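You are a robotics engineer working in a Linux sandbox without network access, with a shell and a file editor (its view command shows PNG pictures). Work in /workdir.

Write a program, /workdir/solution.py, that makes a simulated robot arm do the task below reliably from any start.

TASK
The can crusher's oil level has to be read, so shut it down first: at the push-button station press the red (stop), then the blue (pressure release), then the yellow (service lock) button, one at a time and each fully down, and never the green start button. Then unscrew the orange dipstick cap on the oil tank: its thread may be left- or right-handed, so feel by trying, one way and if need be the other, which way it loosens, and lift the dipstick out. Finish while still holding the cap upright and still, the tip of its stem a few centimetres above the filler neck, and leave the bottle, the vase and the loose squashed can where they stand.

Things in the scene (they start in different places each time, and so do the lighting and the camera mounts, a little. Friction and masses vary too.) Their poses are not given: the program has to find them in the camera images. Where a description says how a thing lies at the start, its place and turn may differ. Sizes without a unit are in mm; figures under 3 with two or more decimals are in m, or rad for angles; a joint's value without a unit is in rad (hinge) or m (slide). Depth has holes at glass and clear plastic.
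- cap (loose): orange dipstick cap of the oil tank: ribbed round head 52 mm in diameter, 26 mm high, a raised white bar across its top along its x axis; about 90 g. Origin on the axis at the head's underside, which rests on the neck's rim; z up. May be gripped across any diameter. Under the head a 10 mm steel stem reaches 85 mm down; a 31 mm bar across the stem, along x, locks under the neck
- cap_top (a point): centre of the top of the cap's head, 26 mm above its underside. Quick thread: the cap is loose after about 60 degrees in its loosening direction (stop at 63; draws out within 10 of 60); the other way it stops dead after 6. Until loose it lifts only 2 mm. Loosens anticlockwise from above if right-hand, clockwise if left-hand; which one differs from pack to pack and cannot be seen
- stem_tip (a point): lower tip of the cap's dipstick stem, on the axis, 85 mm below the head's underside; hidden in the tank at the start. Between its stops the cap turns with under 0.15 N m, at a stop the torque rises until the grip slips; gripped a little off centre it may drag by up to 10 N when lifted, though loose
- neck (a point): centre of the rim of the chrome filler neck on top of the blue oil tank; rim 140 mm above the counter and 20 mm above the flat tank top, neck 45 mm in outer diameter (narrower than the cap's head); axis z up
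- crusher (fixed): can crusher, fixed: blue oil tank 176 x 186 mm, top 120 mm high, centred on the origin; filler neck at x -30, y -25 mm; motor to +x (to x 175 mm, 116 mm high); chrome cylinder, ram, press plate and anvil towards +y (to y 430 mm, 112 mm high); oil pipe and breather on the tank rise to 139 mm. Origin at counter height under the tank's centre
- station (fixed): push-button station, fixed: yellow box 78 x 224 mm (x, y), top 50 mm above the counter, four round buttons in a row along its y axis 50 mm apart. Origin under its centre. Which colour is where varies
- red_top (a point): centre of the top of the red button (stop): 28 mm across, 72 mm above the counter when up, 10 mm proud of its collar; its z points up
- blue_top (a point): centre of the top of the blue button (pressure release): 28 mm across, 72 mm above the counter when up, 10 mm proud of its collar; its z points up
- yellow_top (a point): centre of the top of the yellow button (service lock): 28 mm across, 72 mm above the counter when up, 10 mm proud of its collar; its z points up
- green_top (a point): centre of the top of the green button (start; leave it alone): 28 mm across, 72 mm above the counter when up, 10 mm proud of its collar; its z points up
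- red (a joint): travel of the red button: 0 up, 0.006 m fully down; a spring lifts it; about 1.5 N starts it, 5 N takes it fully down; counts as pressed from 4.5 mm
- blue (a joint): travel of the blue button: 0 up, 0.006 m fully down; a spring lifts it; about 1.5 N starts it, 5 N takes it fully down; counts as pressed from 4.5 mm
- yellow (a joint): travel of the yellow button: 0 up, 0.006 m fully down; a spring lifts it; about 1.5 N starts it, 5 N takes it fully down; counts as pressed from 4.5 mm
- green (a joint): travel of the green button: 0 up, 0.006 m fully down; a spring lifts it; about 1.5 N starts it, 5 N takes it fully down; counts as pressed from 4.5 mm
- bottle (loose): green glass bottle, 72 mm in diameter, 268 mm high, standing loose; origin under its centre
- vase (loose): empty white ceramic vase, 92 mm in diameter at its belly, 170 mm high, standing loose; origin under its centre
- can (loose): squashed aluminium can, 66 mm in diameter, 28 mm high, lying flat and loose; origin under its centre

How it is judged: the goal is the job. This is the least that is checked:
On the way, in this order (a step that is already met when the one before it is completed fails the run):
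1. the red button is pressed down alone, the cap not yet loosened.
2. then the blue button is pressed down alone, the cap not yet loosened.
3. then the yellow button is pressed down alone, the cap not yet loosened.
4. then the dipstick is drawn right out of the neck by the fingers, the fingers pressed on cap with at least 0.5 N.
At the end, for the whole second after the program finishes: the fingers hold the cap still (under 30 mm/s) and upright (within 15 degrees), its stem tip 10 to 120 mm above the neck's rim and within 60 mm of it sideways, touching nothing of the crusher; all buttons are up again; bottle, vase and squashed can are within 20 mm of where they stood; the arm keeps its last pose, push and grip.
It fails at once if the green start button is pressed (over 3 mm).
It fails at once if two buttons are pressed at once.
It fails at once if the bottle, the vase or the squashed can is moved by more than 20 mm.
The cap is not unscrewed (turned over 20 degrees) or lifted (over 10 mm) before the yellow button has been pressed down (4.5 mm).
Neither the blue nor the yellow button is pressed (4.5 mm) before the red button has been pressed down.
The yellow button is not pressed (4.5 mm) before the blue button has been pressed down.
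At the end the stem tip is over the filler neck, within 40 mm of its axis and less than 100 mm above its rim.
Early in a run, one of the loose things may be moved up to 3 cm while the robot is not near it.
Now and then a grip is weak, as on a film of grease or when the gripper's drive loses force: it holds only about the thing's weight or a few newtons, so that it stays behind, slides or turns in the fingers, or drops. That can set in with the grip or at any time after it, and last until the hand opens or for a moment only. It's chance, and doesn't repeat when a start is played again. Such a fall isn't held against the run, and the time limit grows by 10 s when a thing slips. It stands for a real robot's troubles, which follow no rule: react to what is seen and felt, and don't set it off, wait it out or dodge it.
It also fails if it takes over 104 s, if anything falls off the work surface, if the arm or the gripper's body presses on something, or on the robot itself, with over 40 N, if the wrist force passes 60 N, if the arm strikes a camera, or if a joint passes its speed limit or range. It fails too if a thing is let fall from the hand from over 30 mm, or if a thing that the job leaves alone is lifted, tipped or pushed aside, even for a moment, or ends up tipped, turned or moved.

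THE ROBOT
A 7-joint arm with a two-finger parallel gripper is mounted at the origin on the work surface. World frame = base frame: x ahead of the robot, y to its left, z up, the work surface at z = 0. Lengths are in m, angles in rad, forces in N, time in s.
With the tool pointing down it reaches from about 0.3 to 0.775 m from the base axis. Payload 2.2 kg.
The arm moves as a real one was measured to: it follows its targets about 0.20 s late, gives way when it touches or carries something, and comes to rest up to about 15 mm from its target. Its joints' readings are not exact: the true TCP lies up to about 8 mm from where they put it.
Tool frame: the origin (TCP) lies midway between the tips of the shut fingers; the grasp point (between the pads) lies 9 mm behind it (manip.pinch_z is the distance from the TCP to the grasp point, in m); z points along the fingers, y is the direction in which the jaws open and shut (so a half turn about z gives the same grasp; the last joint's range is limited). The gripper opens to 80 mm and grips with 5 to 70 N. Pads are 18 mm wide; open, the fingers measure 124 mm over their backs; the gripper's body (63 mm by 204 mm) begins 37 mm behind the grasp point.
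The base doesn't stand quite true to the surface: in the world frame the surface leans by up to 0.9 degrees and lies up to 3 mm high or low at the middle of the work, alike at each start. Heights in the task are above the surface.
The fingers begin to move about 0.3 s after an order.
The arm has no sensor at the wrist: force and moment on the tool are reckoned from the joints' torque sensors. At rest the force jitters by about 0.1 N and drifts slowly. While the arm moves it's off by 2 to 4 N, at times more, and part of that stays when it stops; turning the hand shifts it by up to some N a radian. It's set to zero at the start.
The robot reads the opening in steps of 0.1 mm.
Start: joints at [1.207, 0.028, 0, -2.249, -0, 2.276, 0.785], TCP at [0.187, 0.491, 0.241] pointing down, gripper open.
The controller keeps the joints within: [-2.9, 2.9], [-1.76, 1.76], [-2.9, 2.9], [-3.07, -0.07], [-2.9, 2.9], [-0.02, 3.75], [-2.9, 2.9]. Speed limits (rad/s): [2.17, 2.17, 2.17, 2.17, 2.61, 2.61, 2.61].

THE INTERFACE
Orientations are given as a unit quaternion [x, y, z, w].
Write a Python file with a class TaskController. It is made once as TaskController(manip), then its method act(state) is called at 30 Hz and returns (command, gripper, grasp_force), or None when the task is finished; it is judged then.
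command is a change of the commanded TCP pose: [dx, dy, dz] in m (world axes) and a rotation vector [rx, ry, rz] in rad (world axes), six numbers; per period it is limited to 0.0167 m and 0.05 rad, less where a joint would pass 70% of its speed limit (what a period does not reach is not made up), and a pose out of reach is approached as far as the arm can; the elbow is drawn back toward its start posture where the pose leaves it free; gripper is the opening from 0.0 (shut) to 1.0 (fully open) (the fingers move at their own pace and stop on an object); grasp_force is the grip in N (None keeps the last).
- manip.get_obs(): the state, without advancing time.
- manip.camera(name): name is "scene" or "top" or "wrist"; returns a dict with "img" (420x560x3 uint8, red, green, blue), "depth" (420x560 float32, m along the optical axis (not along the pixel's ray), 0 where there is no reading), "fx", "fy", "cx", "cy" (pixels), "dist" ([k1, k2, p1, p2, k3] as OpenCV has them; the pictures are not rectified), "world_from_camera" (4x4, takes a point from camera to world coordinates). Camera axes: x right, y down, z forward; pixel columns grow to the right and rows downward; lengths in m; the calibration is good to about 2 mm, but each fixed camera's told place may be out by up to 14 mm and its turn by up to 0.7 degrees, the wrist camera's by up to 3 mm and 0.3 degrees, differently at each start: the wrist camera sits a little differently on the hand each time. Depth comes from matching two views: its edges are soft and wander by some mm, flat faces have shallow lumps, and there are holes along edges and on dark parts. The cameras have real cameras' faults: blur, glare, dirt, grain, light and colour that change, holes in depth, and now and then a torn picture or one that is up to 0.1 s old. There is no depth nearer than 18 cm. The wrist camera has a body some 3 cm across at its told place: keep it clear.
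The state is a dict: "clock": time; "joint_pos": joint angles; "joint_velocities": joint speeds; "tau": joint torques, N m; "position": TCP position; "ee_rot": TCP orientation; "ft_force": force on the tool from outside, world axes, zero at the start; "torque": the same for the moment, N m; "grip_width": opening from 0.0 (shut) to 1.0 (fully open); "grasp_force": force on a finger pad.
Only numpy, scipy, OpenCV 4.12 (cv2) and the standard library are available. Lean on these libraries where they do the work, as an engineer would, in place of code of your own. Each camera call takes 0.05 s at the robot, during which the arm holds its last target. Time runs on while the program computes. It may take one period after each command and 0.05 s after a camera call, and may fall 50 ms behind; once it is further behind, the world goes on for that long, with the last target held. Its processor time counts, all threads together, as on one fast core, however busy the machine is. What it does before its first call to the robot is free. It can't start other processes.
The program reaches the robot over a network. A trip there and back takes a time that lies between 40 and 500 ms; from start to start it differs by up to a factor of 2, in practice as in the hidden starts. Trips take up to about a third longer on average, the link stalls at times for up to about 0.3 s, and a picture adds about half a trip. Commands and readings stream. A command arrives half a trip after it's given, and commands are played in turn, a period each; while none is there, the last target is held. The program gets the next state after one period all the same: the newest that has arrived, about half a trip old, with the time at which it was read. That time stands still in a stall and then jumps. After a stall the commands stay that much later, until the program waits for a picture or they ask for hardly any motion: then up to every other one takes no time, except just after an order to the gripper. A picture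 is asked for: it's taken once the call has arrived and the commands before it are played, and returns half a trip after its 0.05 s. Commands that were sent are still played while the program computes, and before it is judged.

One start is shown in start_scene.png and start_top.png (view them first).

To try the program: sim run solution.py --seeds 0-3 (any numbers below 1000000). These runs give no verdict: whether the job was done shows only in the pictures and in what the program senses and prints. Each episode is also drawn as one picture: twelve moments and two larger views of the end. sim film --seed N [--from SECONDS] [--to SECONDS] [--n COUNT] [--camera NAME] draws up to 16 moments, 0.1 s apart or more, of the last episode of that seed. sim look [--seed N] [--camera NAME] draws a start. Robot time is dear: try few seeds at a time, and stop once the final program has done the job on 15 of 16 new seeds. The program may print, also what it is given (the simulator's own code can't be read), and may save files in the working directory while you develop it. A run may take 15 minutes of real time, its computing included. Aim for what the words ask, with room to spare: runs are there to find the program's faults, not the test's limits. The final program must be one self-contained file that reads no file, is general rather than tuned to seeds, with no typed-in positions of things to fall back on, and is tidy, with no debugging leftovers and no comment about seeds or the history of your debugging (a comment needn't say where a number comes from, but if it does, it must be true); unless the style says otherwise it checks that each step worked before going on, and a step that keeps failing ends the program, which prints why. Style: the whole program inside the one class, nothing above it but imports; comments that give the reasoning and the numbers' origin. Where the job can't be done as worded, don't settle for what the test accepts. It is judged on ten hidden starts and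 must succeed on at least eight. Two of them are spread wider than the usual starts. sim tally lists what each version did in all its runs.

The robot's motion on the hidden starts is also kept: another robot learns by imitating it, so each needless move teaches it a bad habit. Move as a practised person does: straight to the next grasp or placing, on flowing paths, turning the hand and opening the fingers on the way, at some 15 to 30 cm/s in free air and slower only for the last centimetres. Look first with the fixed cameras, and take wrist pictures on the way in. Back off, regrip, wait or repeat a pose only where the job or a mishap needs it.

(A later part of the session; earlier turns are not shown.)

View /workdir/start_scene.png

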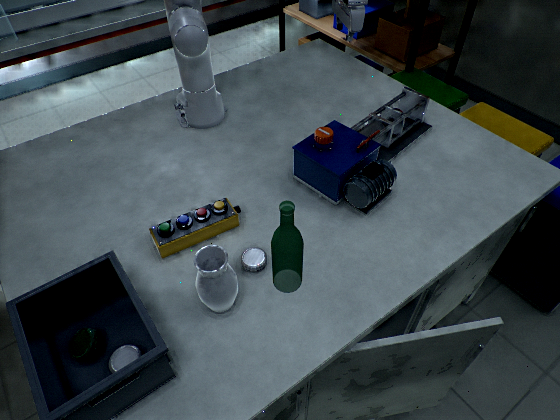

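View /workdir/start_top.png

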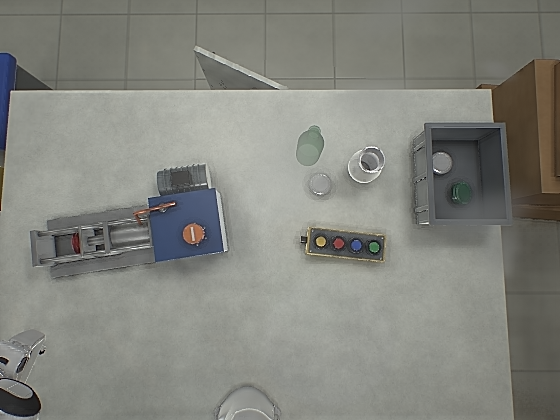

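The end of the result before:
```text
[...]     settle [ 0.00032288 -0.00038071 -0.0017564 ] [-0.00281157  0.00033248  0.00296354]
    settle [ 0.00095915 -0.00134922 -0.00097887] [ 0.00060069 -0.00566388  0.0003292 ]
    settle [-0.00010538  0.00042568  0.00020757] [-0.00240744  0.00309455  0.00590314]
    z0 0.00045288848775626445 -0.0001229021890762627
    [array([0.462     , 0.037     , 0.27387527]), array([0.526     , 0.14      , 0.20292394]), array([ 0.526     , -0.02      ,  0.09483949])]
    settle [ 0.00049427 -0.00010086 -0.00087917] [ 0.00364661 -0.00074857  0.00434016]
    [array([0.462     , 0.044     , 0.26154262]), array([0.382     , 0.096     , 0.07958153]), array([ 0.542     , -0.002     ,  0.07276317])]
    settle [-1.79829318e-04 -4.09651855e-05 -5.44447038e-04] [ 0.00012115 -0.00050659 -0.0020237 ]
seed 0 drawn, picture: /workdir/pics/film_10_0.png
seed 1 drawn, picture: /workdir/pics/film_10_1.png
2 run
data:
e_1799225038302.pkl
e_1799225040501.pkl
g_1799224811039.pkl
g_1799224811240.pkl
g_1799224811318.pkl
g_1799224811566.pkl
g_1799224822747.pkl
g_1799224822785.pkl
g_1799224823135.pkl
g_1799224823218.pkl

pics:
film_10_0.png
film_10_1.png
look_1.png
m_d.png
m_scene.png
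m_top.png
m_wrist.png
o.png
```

```bash
cd /workdir; cat > view.py <<'E'
import pickle,sys,cv2,numpy as np
from scipy.spatial.transform import Rotation as Rot
log,pics=pickle.load(open(sys.argv[1],'rb'))[:2]
ims=[]
for tag,n,c,st,i in pics:
    im=c['img'][...,::-1].copy(); cv2.putText(im,'%s %s %.1f'%(tag,n,st['clock']),(5,20),0,.7,(0,255,255),2); ims.append(im)
while len(ims)%4: ims.append(ims[0]*0)
cv2.imwrite('pics/v.png',cv2.resize(np.vstack([np.hstack(ims[i:i+4]) for i in range(0,len(ims),4)]),None,fx=.8,fy=.8,interpolation=cv2.INTER_AREA))
t=np.array([l[3]['clock'] for l in log]);P=np.array([l[1] for l in log]);M=np.array([l[3]['position'] for l in log]);F=np.array([l[3]['ft_force'] for l in log]);Q=np.array([l[3]['torque'] for l in log])
R=Rot.from_quat([l[3]['ee_rot'] for l in log]);x=R.apply([1,0,0]);yaw=np.unwrap(np.arctan2(x[:,1],x[:,0]));cy=np.array([l[2] for l in log]);tz=R.apply([0,0,1])
a,b=(float(sys.argv[2]),float(sys.argv[3])) if len(sys.argv)>2 else (0,t[-1])
k=(t>=a)&(t<=b)
pan=[('cmd-meas mm',np.clip((P-M)*1e3,-25,25)),('z mm meas,cmd',np.c_[M[:,2],P[:,2]]*1e3),('speed cm/s',np.r_[0,np.linalg.norm(np.diff(M,axis=0),axis=1)/np.maximum(np.diff(t),.02)][:,None]*100),('F',F),('T',Q),('yaw deg meas,cmd',np.degrees(np.c_[yaw,cy])),('tilt deg',np.degrees(tz[:,:2])),('width mm, gf',np.array([[l[3]['grip_width']*80,l[3]['grasp_force']] for l in log]))]
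W,H=1700,170;o=np.full((H*len(pan),W,3),255,'u1')
X=lambda v:(60+(v-a)/(b-a)*(W-70))
for j,(n,Y) in enumerate(pan):
    Y=Y[k];lo,hi=Y.min(),Y.max()+1e-6;f=lambda v:j*H+H-8-(v-lo)/(hi-lo)*(H-20)
    for v in np.linspace(lo,hi,5): cv2.line(o,(60,int(f(v))),(W,int(f(v))),(225,)*3);cv2.putText(o,'%.2f'%v,(0,int(f(v))+3),0,.38,(0,0,0))
    for s in range(int(a),int(b)+1): cv2.line(o,(int(X(s)),j*H),(int(X(s)),j*H+H),(235,)*3); cv2.putText(o,str(s),(int(X(s)),H*len(pan)-1),0,.35,(0,0,0))
    for c in range(Y.shape[1]): cv2.polylines(o,[np.c_[X(t[k]),f(Y[:,c])].astype('i4')],False,[(0,0,220),(0,150,0),(220,0,0)][c],1,cv2.LINE_AA)
    cv2.putText(o,n,(70,j*H+22),0,.5,(0,0,0))
for i in range(1,len(log)):
    if log[i][0]!=log[i-1][0] and k[i]: cv2.putText(o,log[i][0],(int(X(t[i])),10+10*(i%3)),0,.35,(120,0,120))
cv2.imwrite('pics/p.png',o)
E
python3 view.py data/e_1799225038302.pkl; cp pics/v.png pics/v0.png; cp pics/p.png pics/p0.png;  python3 view.py data/e_1799225040501.pkl
```

View /workdir/pics/v0.png

View /workdir/pics/p0.png

View /workdir/pics/v.png

View /workdir/pics/p.png

View /workdir/pics/film_10_1.png

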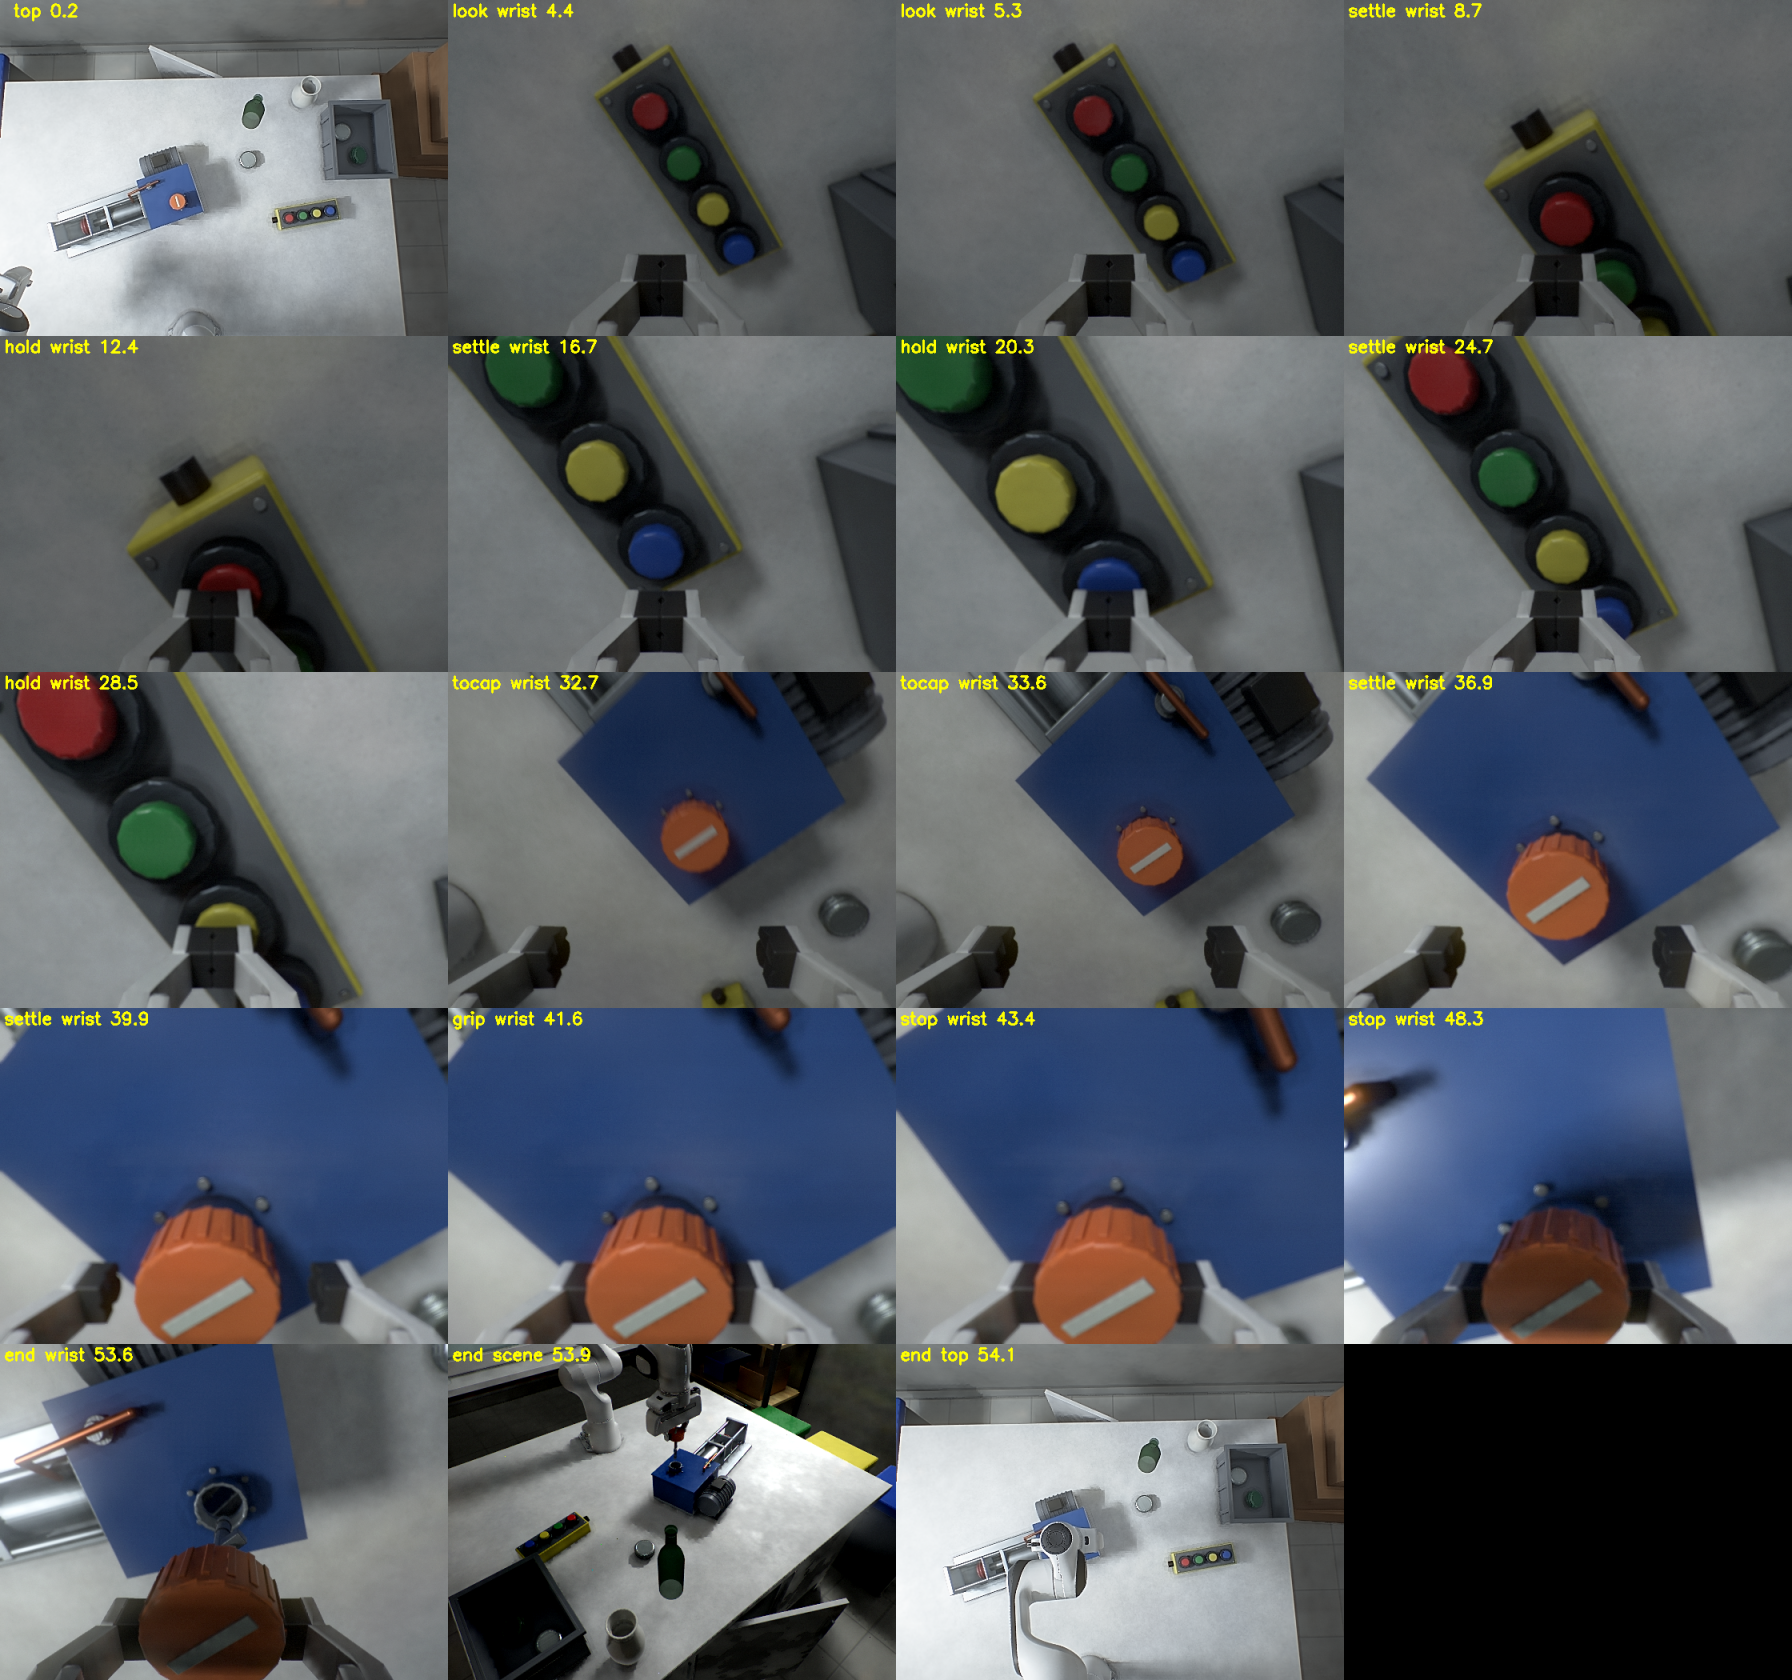

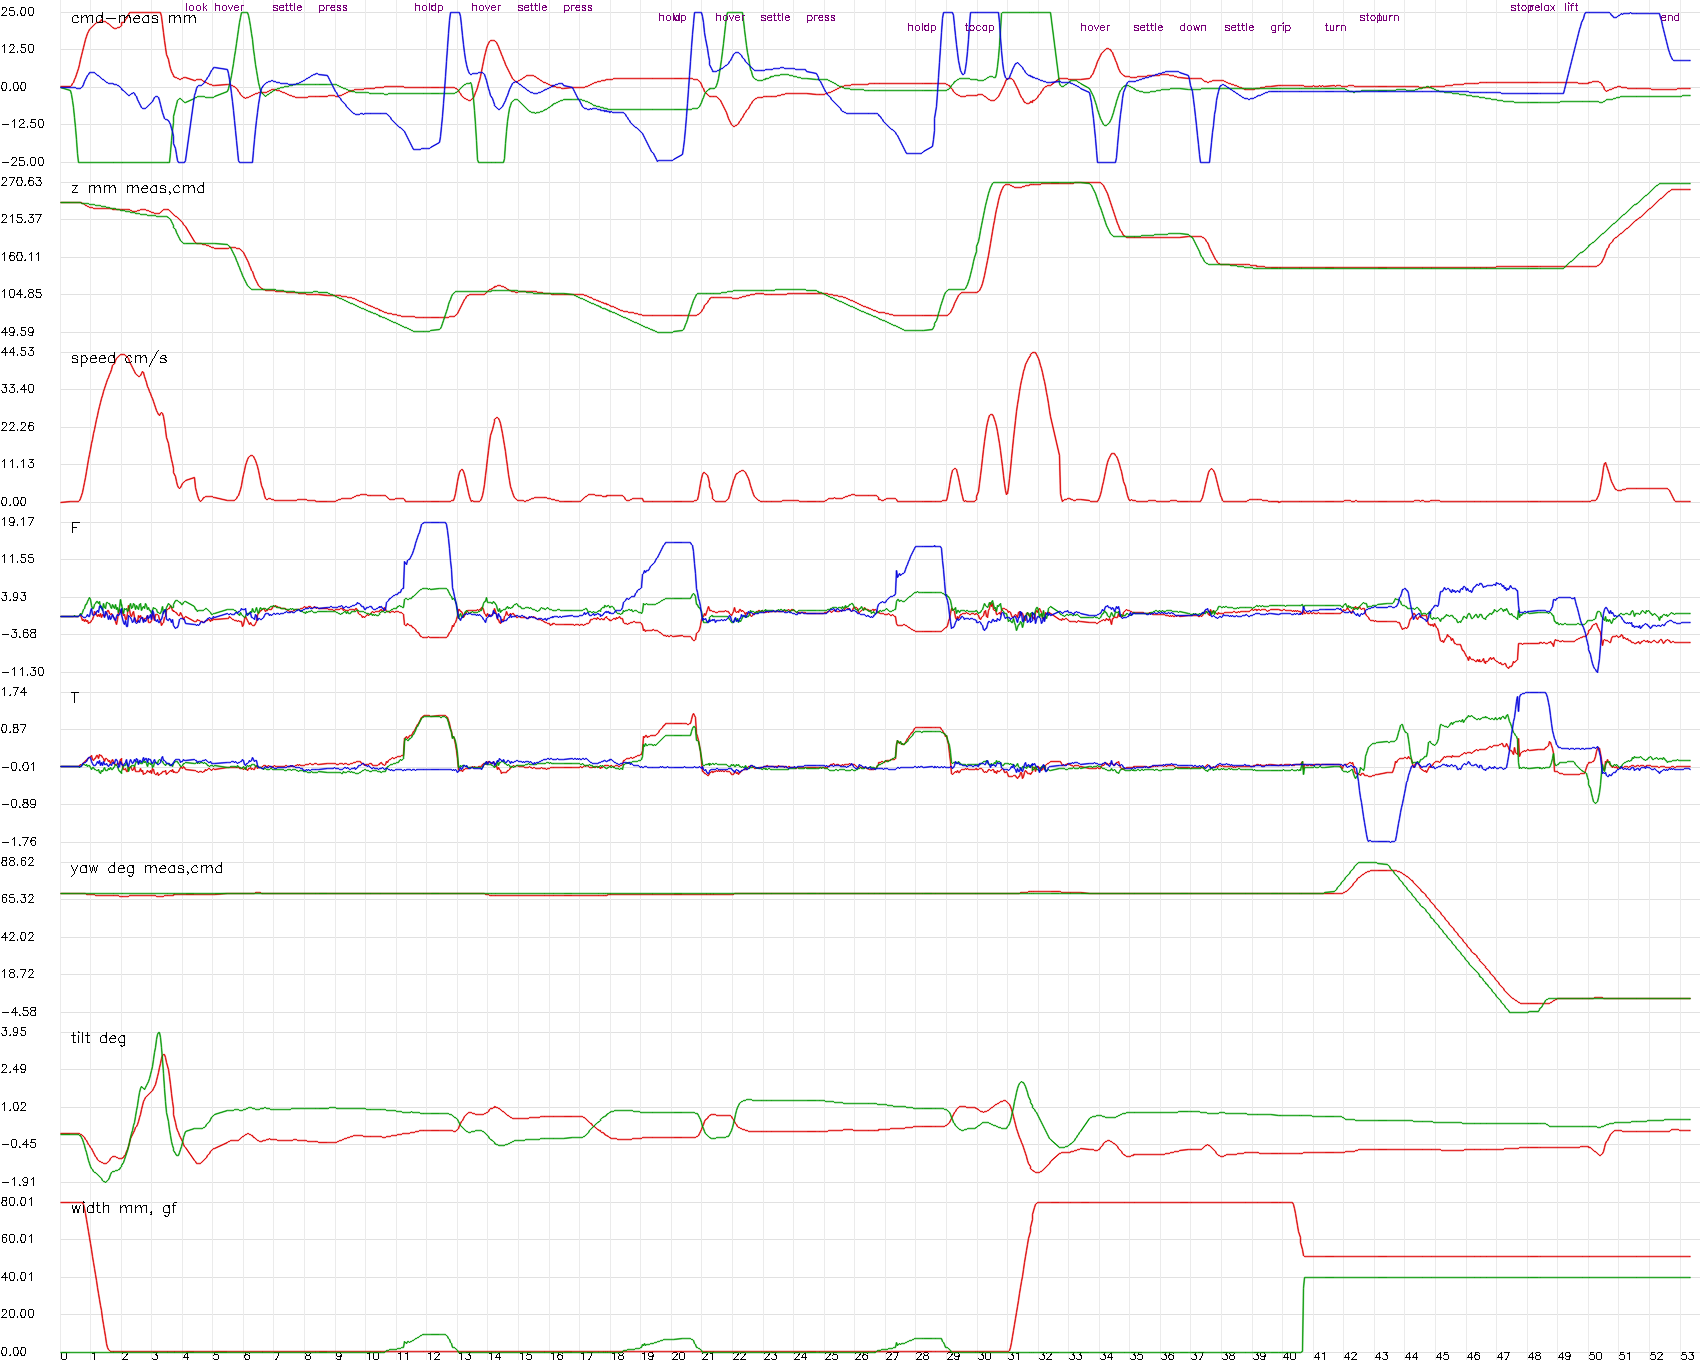

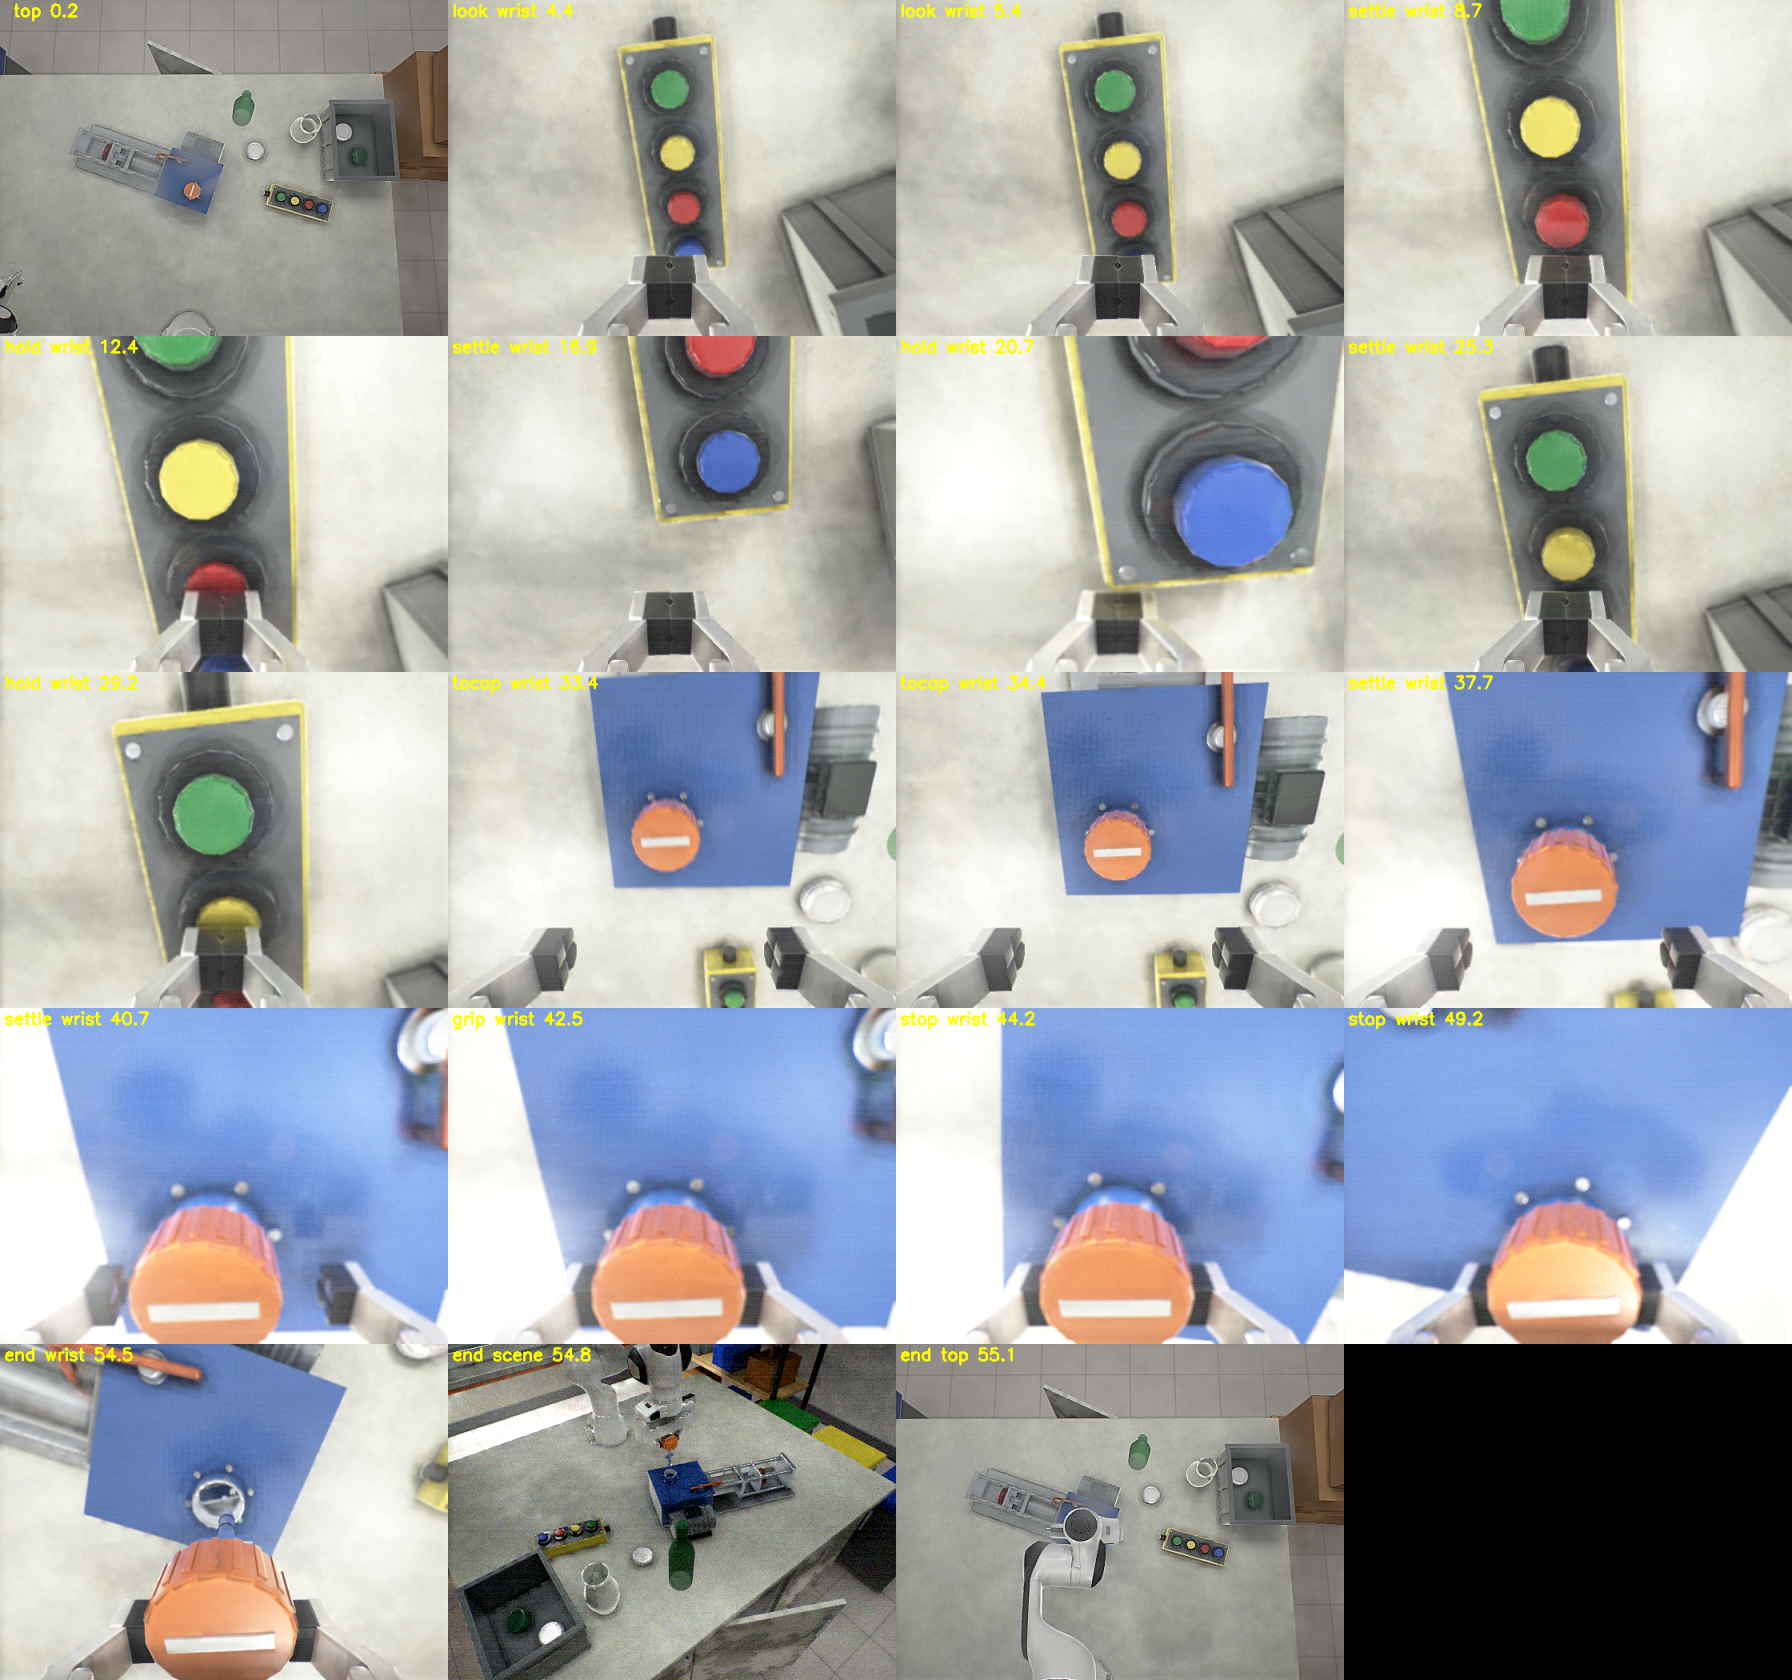

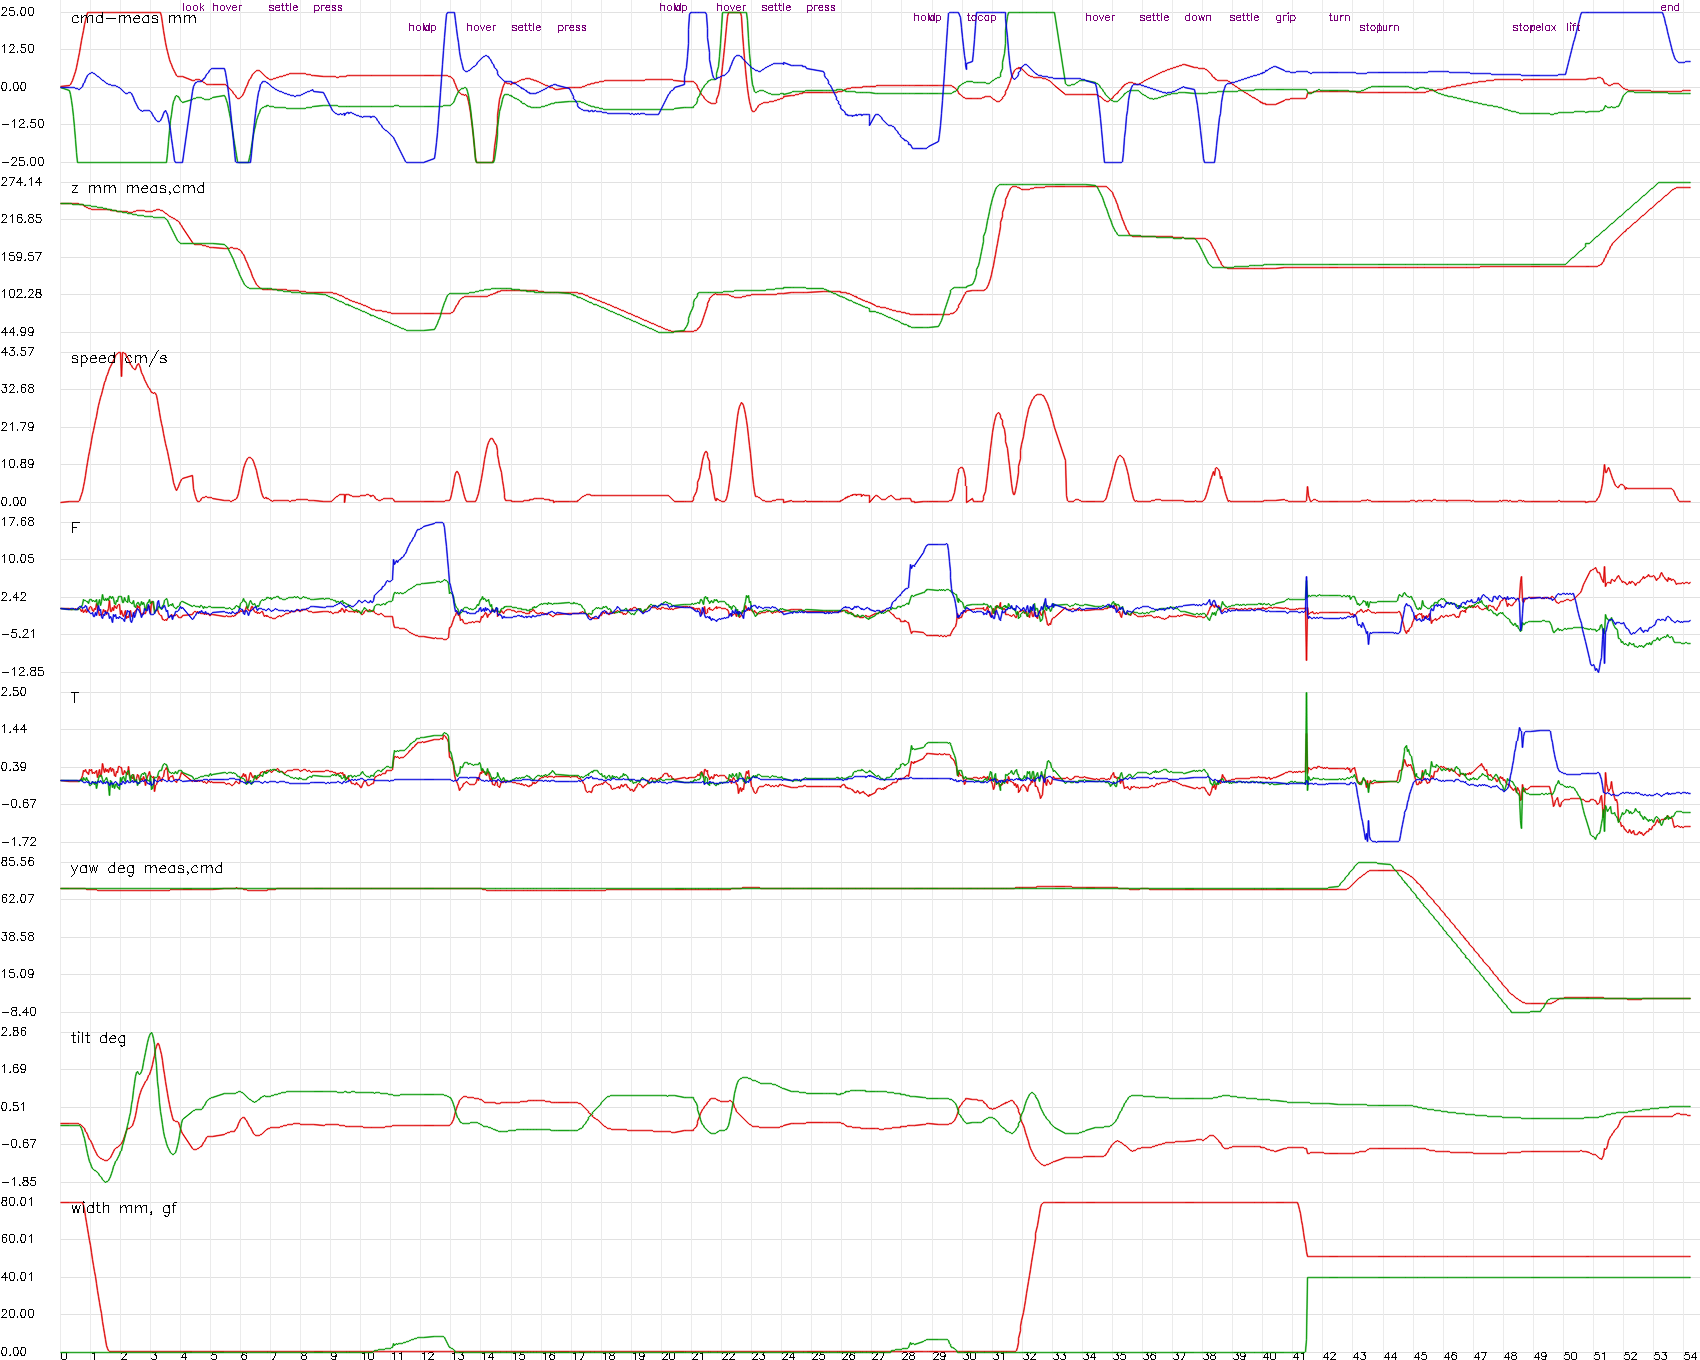

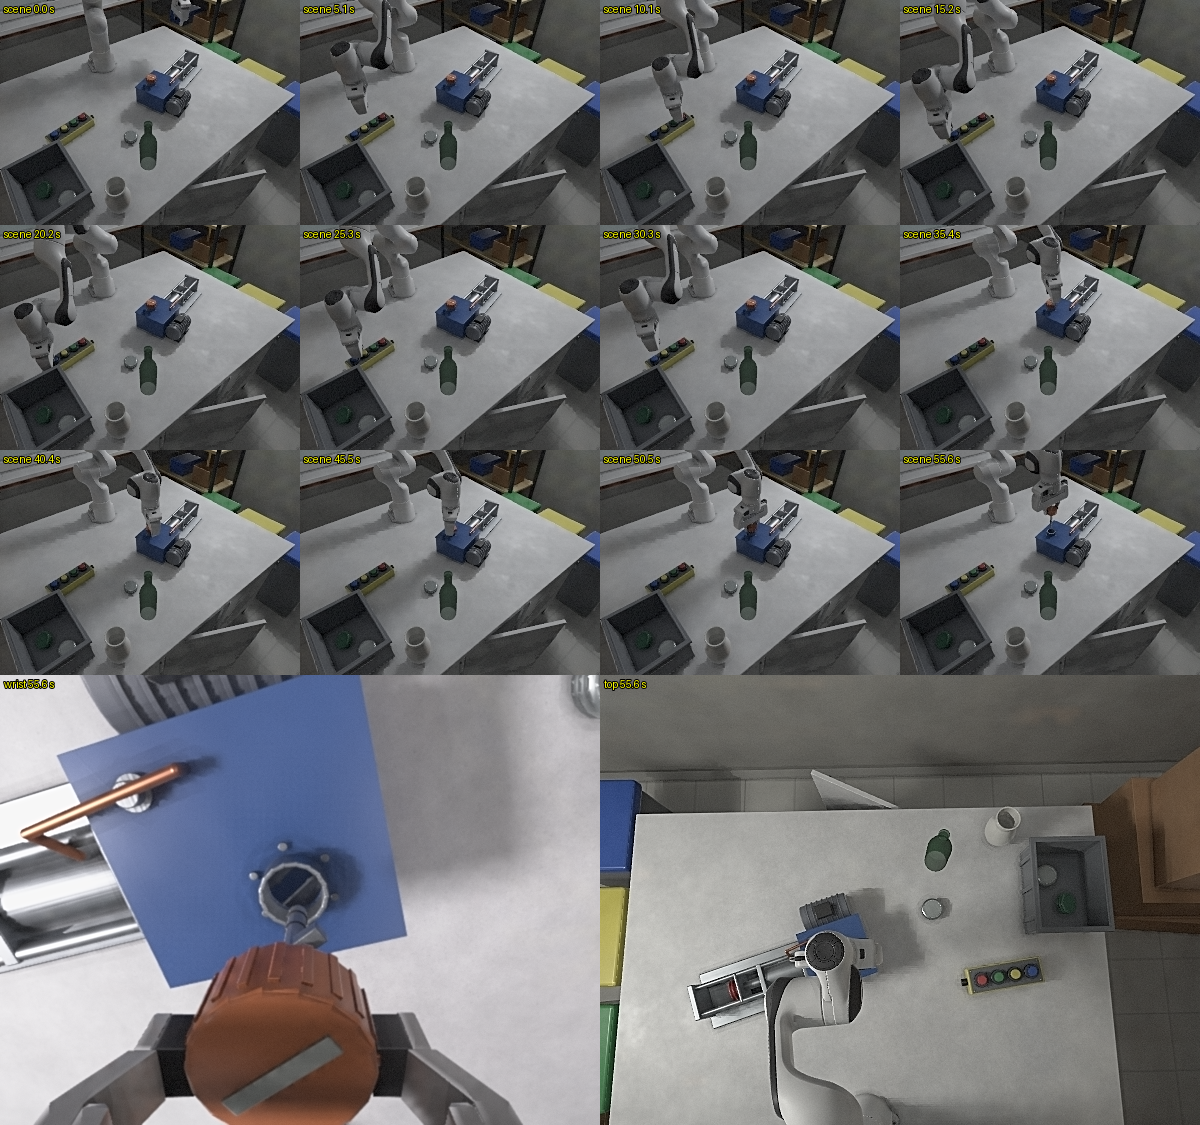

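```bash
cd /workdir; cat > a1.py <<'E'
import pickle,glob,numpy as np
from scipy.spatial.transform import Rotation as Rot
np.set_printoptions(precision=3,suppress=True,linewidth=200)
for f in sorted(glob.glob('data/e_*')):
    log,pics=pickle.load(open(f,'rb'))
    P=np.array([l[1] for l in log]);M=np.array([l[3]['position'] for l in log])
    print('lag',[(i-np.argmin(np.linalg.norm(P[:i]-M[i],axis=1))) for i in range(30,100,10)])
    for tag,n,c,st,i in pics:
        if n=='wrist':
            R=Rot.from_quat(st['ee_rot']);T=c['world_from_camera']
            print(tag,st['clock'].__round__(2),log[i-1][3]['clock'].__round__(2),R.inv().apply(T[:3,3]-st['position'])*1e3,st['joint_pos'],st['position'])
    k=[i for i,l in enumerate(log) if l[0] in('turn','stop','relax')]
    for i in k[:30:2]+k[-65::3]:
        st=log[i][3];x=Rot.from_quat(st['ee_rot']).apply([1,0,0]);print(log[i][0],'%.1f %.1f %.2f'%(np.degrees(log[i][2]-1.2),np.degrees(np.arctan2(x[1],x[0])-1.2),st['torque'][2]),end=' | ')
    print()
E
python3 a1.py
```

```text
lag [np.int64(12), np.int64(11), np.int64(11), np.int64(11), np.int64(12), np.int64(12), np.int64(13)]
look 4.37 4.07 [ 80.919   1.665 -99.758] [-0.08   0.284 -0.722 -2.155  0.246  2.341 -1.365] [ 0.393 -0.397  0.185]
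look 5.33 5.03 [ 81.033   3.041 -91.052] [-0.236  0.285 -0.565 -2.154  0.223  2.367 -1.365] [ 0.394 -0.398  0.172]
settle 8.71 8.41 [ 80.623   2.616 -91.393] [-0.549  0.306 -0.172 -2.295  0.113  2.578 -1.232] [ 0.393 -0.35   0.104]
hold 12.37 12.07 [ 80.601   2.598 -91.226] [-0.674  0.368 -0.049 -2.311  0.064  2.67  -1.2  ] [ 0.39  -0.347  0.072]
settle 16.73 16.43 [ 80.627   2.644 -91.224] [-0.85   0.591 -0.029 -1.805  0.034  2.405 -1.301] [ 0.42  -0.504  0.105]
hold 20.33 20.03 [ 80.61    2.612 -91.222] [-0.863  0.647 -0.016 -1.796  0.025  2.43  -1.301] [ 0.417 -0.501  0.074]
settle 24.7 24.4 [ 80.607   2.601 -91.22 ] [-0.839  0.481  0.005 -1.987  0.021  2.451 -1.272] [ 0.41  -0.449  0.106]
hold 28.5 28.19 [ 80.614   2.605 -91.222] [-0.839  0.533  0.005 -2.007  0.021  2.531 -1.272] [ 0.406 -0.445  0.073]
tocap 32.67 32.37 [ 69.596   7.667 -90.984] [-0.277 -0.249  0.4   -2.46   0.11   2.212 -0.392] [0.443 0.057 0.268]
tocap 33.64 33.34 [ 80.443   2.618 -90.927] [-0.198 -0.247  0.323 -2.46   0.11   2.213 -0.375] [0.443 0.06  0.271]
settle 36.9 36.6 [ 80.551   2.565 -91.123] [-0.034 -0.042  0.11  -2.488  0.031  2.436 -0.368] [0.463 0.037 0.19 ]
settle 39.85 39.57 [ 80.607   2.608 -91.228] [ 0.026  0.059  0.051 -2.511  0.018  2.558 -0.361] [0.462 0.037 0.145]
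grip 41.65 41.33 [ 80.607   2.606 -91.225] [ 0.041  0.059  0.036 -2.511  0.018  2.558 -0.361] [0.462 0.037 0.145]
stop 43.39 43.08 [ 80.615   2.609 -91.221] [ 0.045  0.059  0.034 -2.511  0.014  2.56  -0.6  ] [0.462 0.038 0.145]
stop 48.33 48.02 [ 80.61    2.599 -91.22 ] [ 0.095  0.055 -0.006 -2.516  0.014  2.561  0.851] [0.461 0.042 0.146]
end 53.62 53.33 [ 80.61    2.588 -91.219] [ 0.089 -0.174 -0.007 -2.431  0.01   2.26   0.793] [0.463 0.039 0.26 ]
turn 0.8 0.4 0.04 | turn 2.3 0.4 0.05 | turn 3.8 0.4 0.05 | turn 5.3 0.4 0.05 | turn 6.9 0.4 0.05 | turn 8.4 0.6 0.02 | turn 9.9 1.3 0.06 | turn 11.5 2.3 -0.02 | turn 13.0 3.6 0.00 | turn 14.5 4.8 0.02 | turn 16.0 6.4 -0.01 | turn 17.6 7.9 -0.01 | turn 19.1 9.3 -0.20 | stop 19.9 10.5 -0.56 | stop 19.9 11.5 -0.85 | turn -58.8 -49.1 -0.02 | turn -61.1 -51.4 -0.04 | turn -63.4 -53.7 -0.04 | turn -65.7 -56.0 -0.03 | turn -68.0 -58.3 -0.04 | turn -70.3 -60.6 -0.04 | turn -72.6 -62.7 0.24 | stop -73.3 -64.3 0.74 | stop -73.3 -65.6 1.14 | stop -73.3 -66.8 1.63 | stop -73.3 -67.7 1.68 | stop -73.3 -68.0 1.71 | stop -73.3 -68.0 1.74 | relax -72.7 -68.1 1.74 | relax -70.3 -68.1 1.74 | relax -67.3 -68.1 1.74 | relax -65.4 -68.0 1.62 | relax -65.2 -67.5 1.19 | relax -65.2 -66.4 0.75 | relax -65.2 -65.4 0.51 | relax -65.2 -64.9 0.44 | relax -65.2 -64.8 0.42 | 
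lag [np.int64(12), np.int64(12), np.int64(11), np.int64(11), np.int64(12), np.int64(13), np.int64(13)]
look 4.38 4.05 [  80.953    1.613 -100.405] [-0.18   0.364 -0.554 -2.015  0.248  2.298 -1.28 ] [ 0.452 -0.387  0.183]
look 5.36 5.04 [ 80.882   2.728 -91.259] [-0.3    0.367 -0.431 -2.011  0.217  2.32  -1.278] [ 0.453 -0.389  0.173]
settle 8.72 8.4 [ 80.672   2.495 -91.25 ] [-0.65   0.511 -0.121 -1.945  0.109  2.437 -1.263] [ 0.447 -0.428  0.105]
hold 12.43 12.06 [ 80.604   2.604 -91.237] [-0.731  0.57  -0.036 -1.941  0.05   2.499 -1.224] [ 0.446 -0.428  0.073]
settle 16.9 16.49 [ 80.773   2.706 -91.22 ] [-0.902  0.552 -0.026 -1.875  0.031  2.436 -1.348] [ 0.385 -0.511  0.105]
hold 20.71 20.4 [ 80.666   2.525 -91.128] [-0.913  0.669 -0.015 -1.849  0.024  2.503 -1.348] [ 0.383 -0.509  0.046]
settle 25.34 24.79 [ 80.611   2.607 -91.219] [-0.722  0.447  0.029 -2.047  0.     2.483 -1.114] [ 0.458 -0.379  0.106]
hold 29.17 28.83 [ 80.598   2.607 -91.231] [-0.714  0.511  0.02  -2.051  0.     2.553 -1.114] [ 0.456 -0.378  0.072]
tocap 33.41 33.03 [ 72.03    5.191 -91.148] [-0.296 -0.073  0.261 -2.29   0.015  2.2   -0.482] [ 0.499 -0.017  0.267]
tocap 34.41 34.08 [ 80.52    2.663 -91.137] [-0.25  -0.073  0.215 -2.29   0.015  2.2   -0.476] [ 0.499 -0.017  0.268]
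settle 37.71 37.38 [ 80.368   2.202 -91.088] [-0.135  0.038  0.077 -2.392  0.015  2.42  -0.476] [ 0.493 -0.027  0.188]
settle 40.68 40.38 [ 80.743   3.094 -90.703] [-0.097  0.141  0.039 -2.401  0.009  2.528 -0.476] [ 0.495 -0.027  0.143]
grip 42.48 42.17 [ 80.603   2.612 -91.225] [-0.087  0.133  0.03  -2.41   0.009  2.525 -0.476] [ 0.492 -0.027  0.144]
stop 44.21 43.79 [ 80.611   2.61  -91.22 ] [-0.086  0.133  0.027 -2.41   0.009  2.529 -0.687] [ 0.492 -0.028  0.144]
stop 49.21 48.87 [ 80.61    2.599 -91.219] [-0.012  0.12  -0.027 -2.425  0.009  2.53   0.792] [ 0.488 -0.019  0.145]
end 54.54 54.21 [ 80.61    2.605 -91.22 ] [-0.038 -0.102 -0.018 -2.335  0.009  2.237  0.728] [ 0.491 -0.026  0.266]
turn 0.8 -0.2 -0.08 | turn 2.3 -0.2 -0.08 | turn 3.8 -0.2 -0.08 | turn 5.3 -0.2 -0.09 | turn 6.9 -0.2 -0.08 | turn 8.4 0.0 -0.10 | turn 9.9 0.7 -0.10 | turn 11.5 1.8 -0.05 | turn 13.0 3.1 -0.06 | turn 14.5 4.6 -0.08 | turn 16.0 5.9 -0.38 | stop 16.8 6.9 -0.69 | stop 16.8 7.8 -1.04 | stop 16.8 8.7 -1.32 | stop 16.8 9.6 -1.65 | turn -62.6 -51.9 -0.17 | turn -64.9 -54.3 -0.15 | turn -67.2 -56.6 -0.19 | turn -69.5 -58.5 -0.25 | turn -71.8 -61.1 -0.31 | turn -74.1 -63.2 -0.21 | turn -76.4 -65.5 0.14 | stop -77.2 -67.0 0.58 | stop -77.2 -68.4 1.09 | stop -77.2 -69.7 1.49 | stop -77.2 -71.0 0.93 | stop -77.2 -71.6 1.38 | stop -77.2 -71.7 1.40 | relax -76.5 -71.8 1.41 | relax -74.1 -71.8 1.41 | relax -71.0 -71.8 1.41 | relax -69.1 -71.8 1.40 | relax -68.9 -71.5 1.07 | relax -68.9 -70.4 0.60 | relax -68.9 -69.2 0.32 | relax -68.9 -68.6 0.24 | relax -68.9 -68.4 0.20 |
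```

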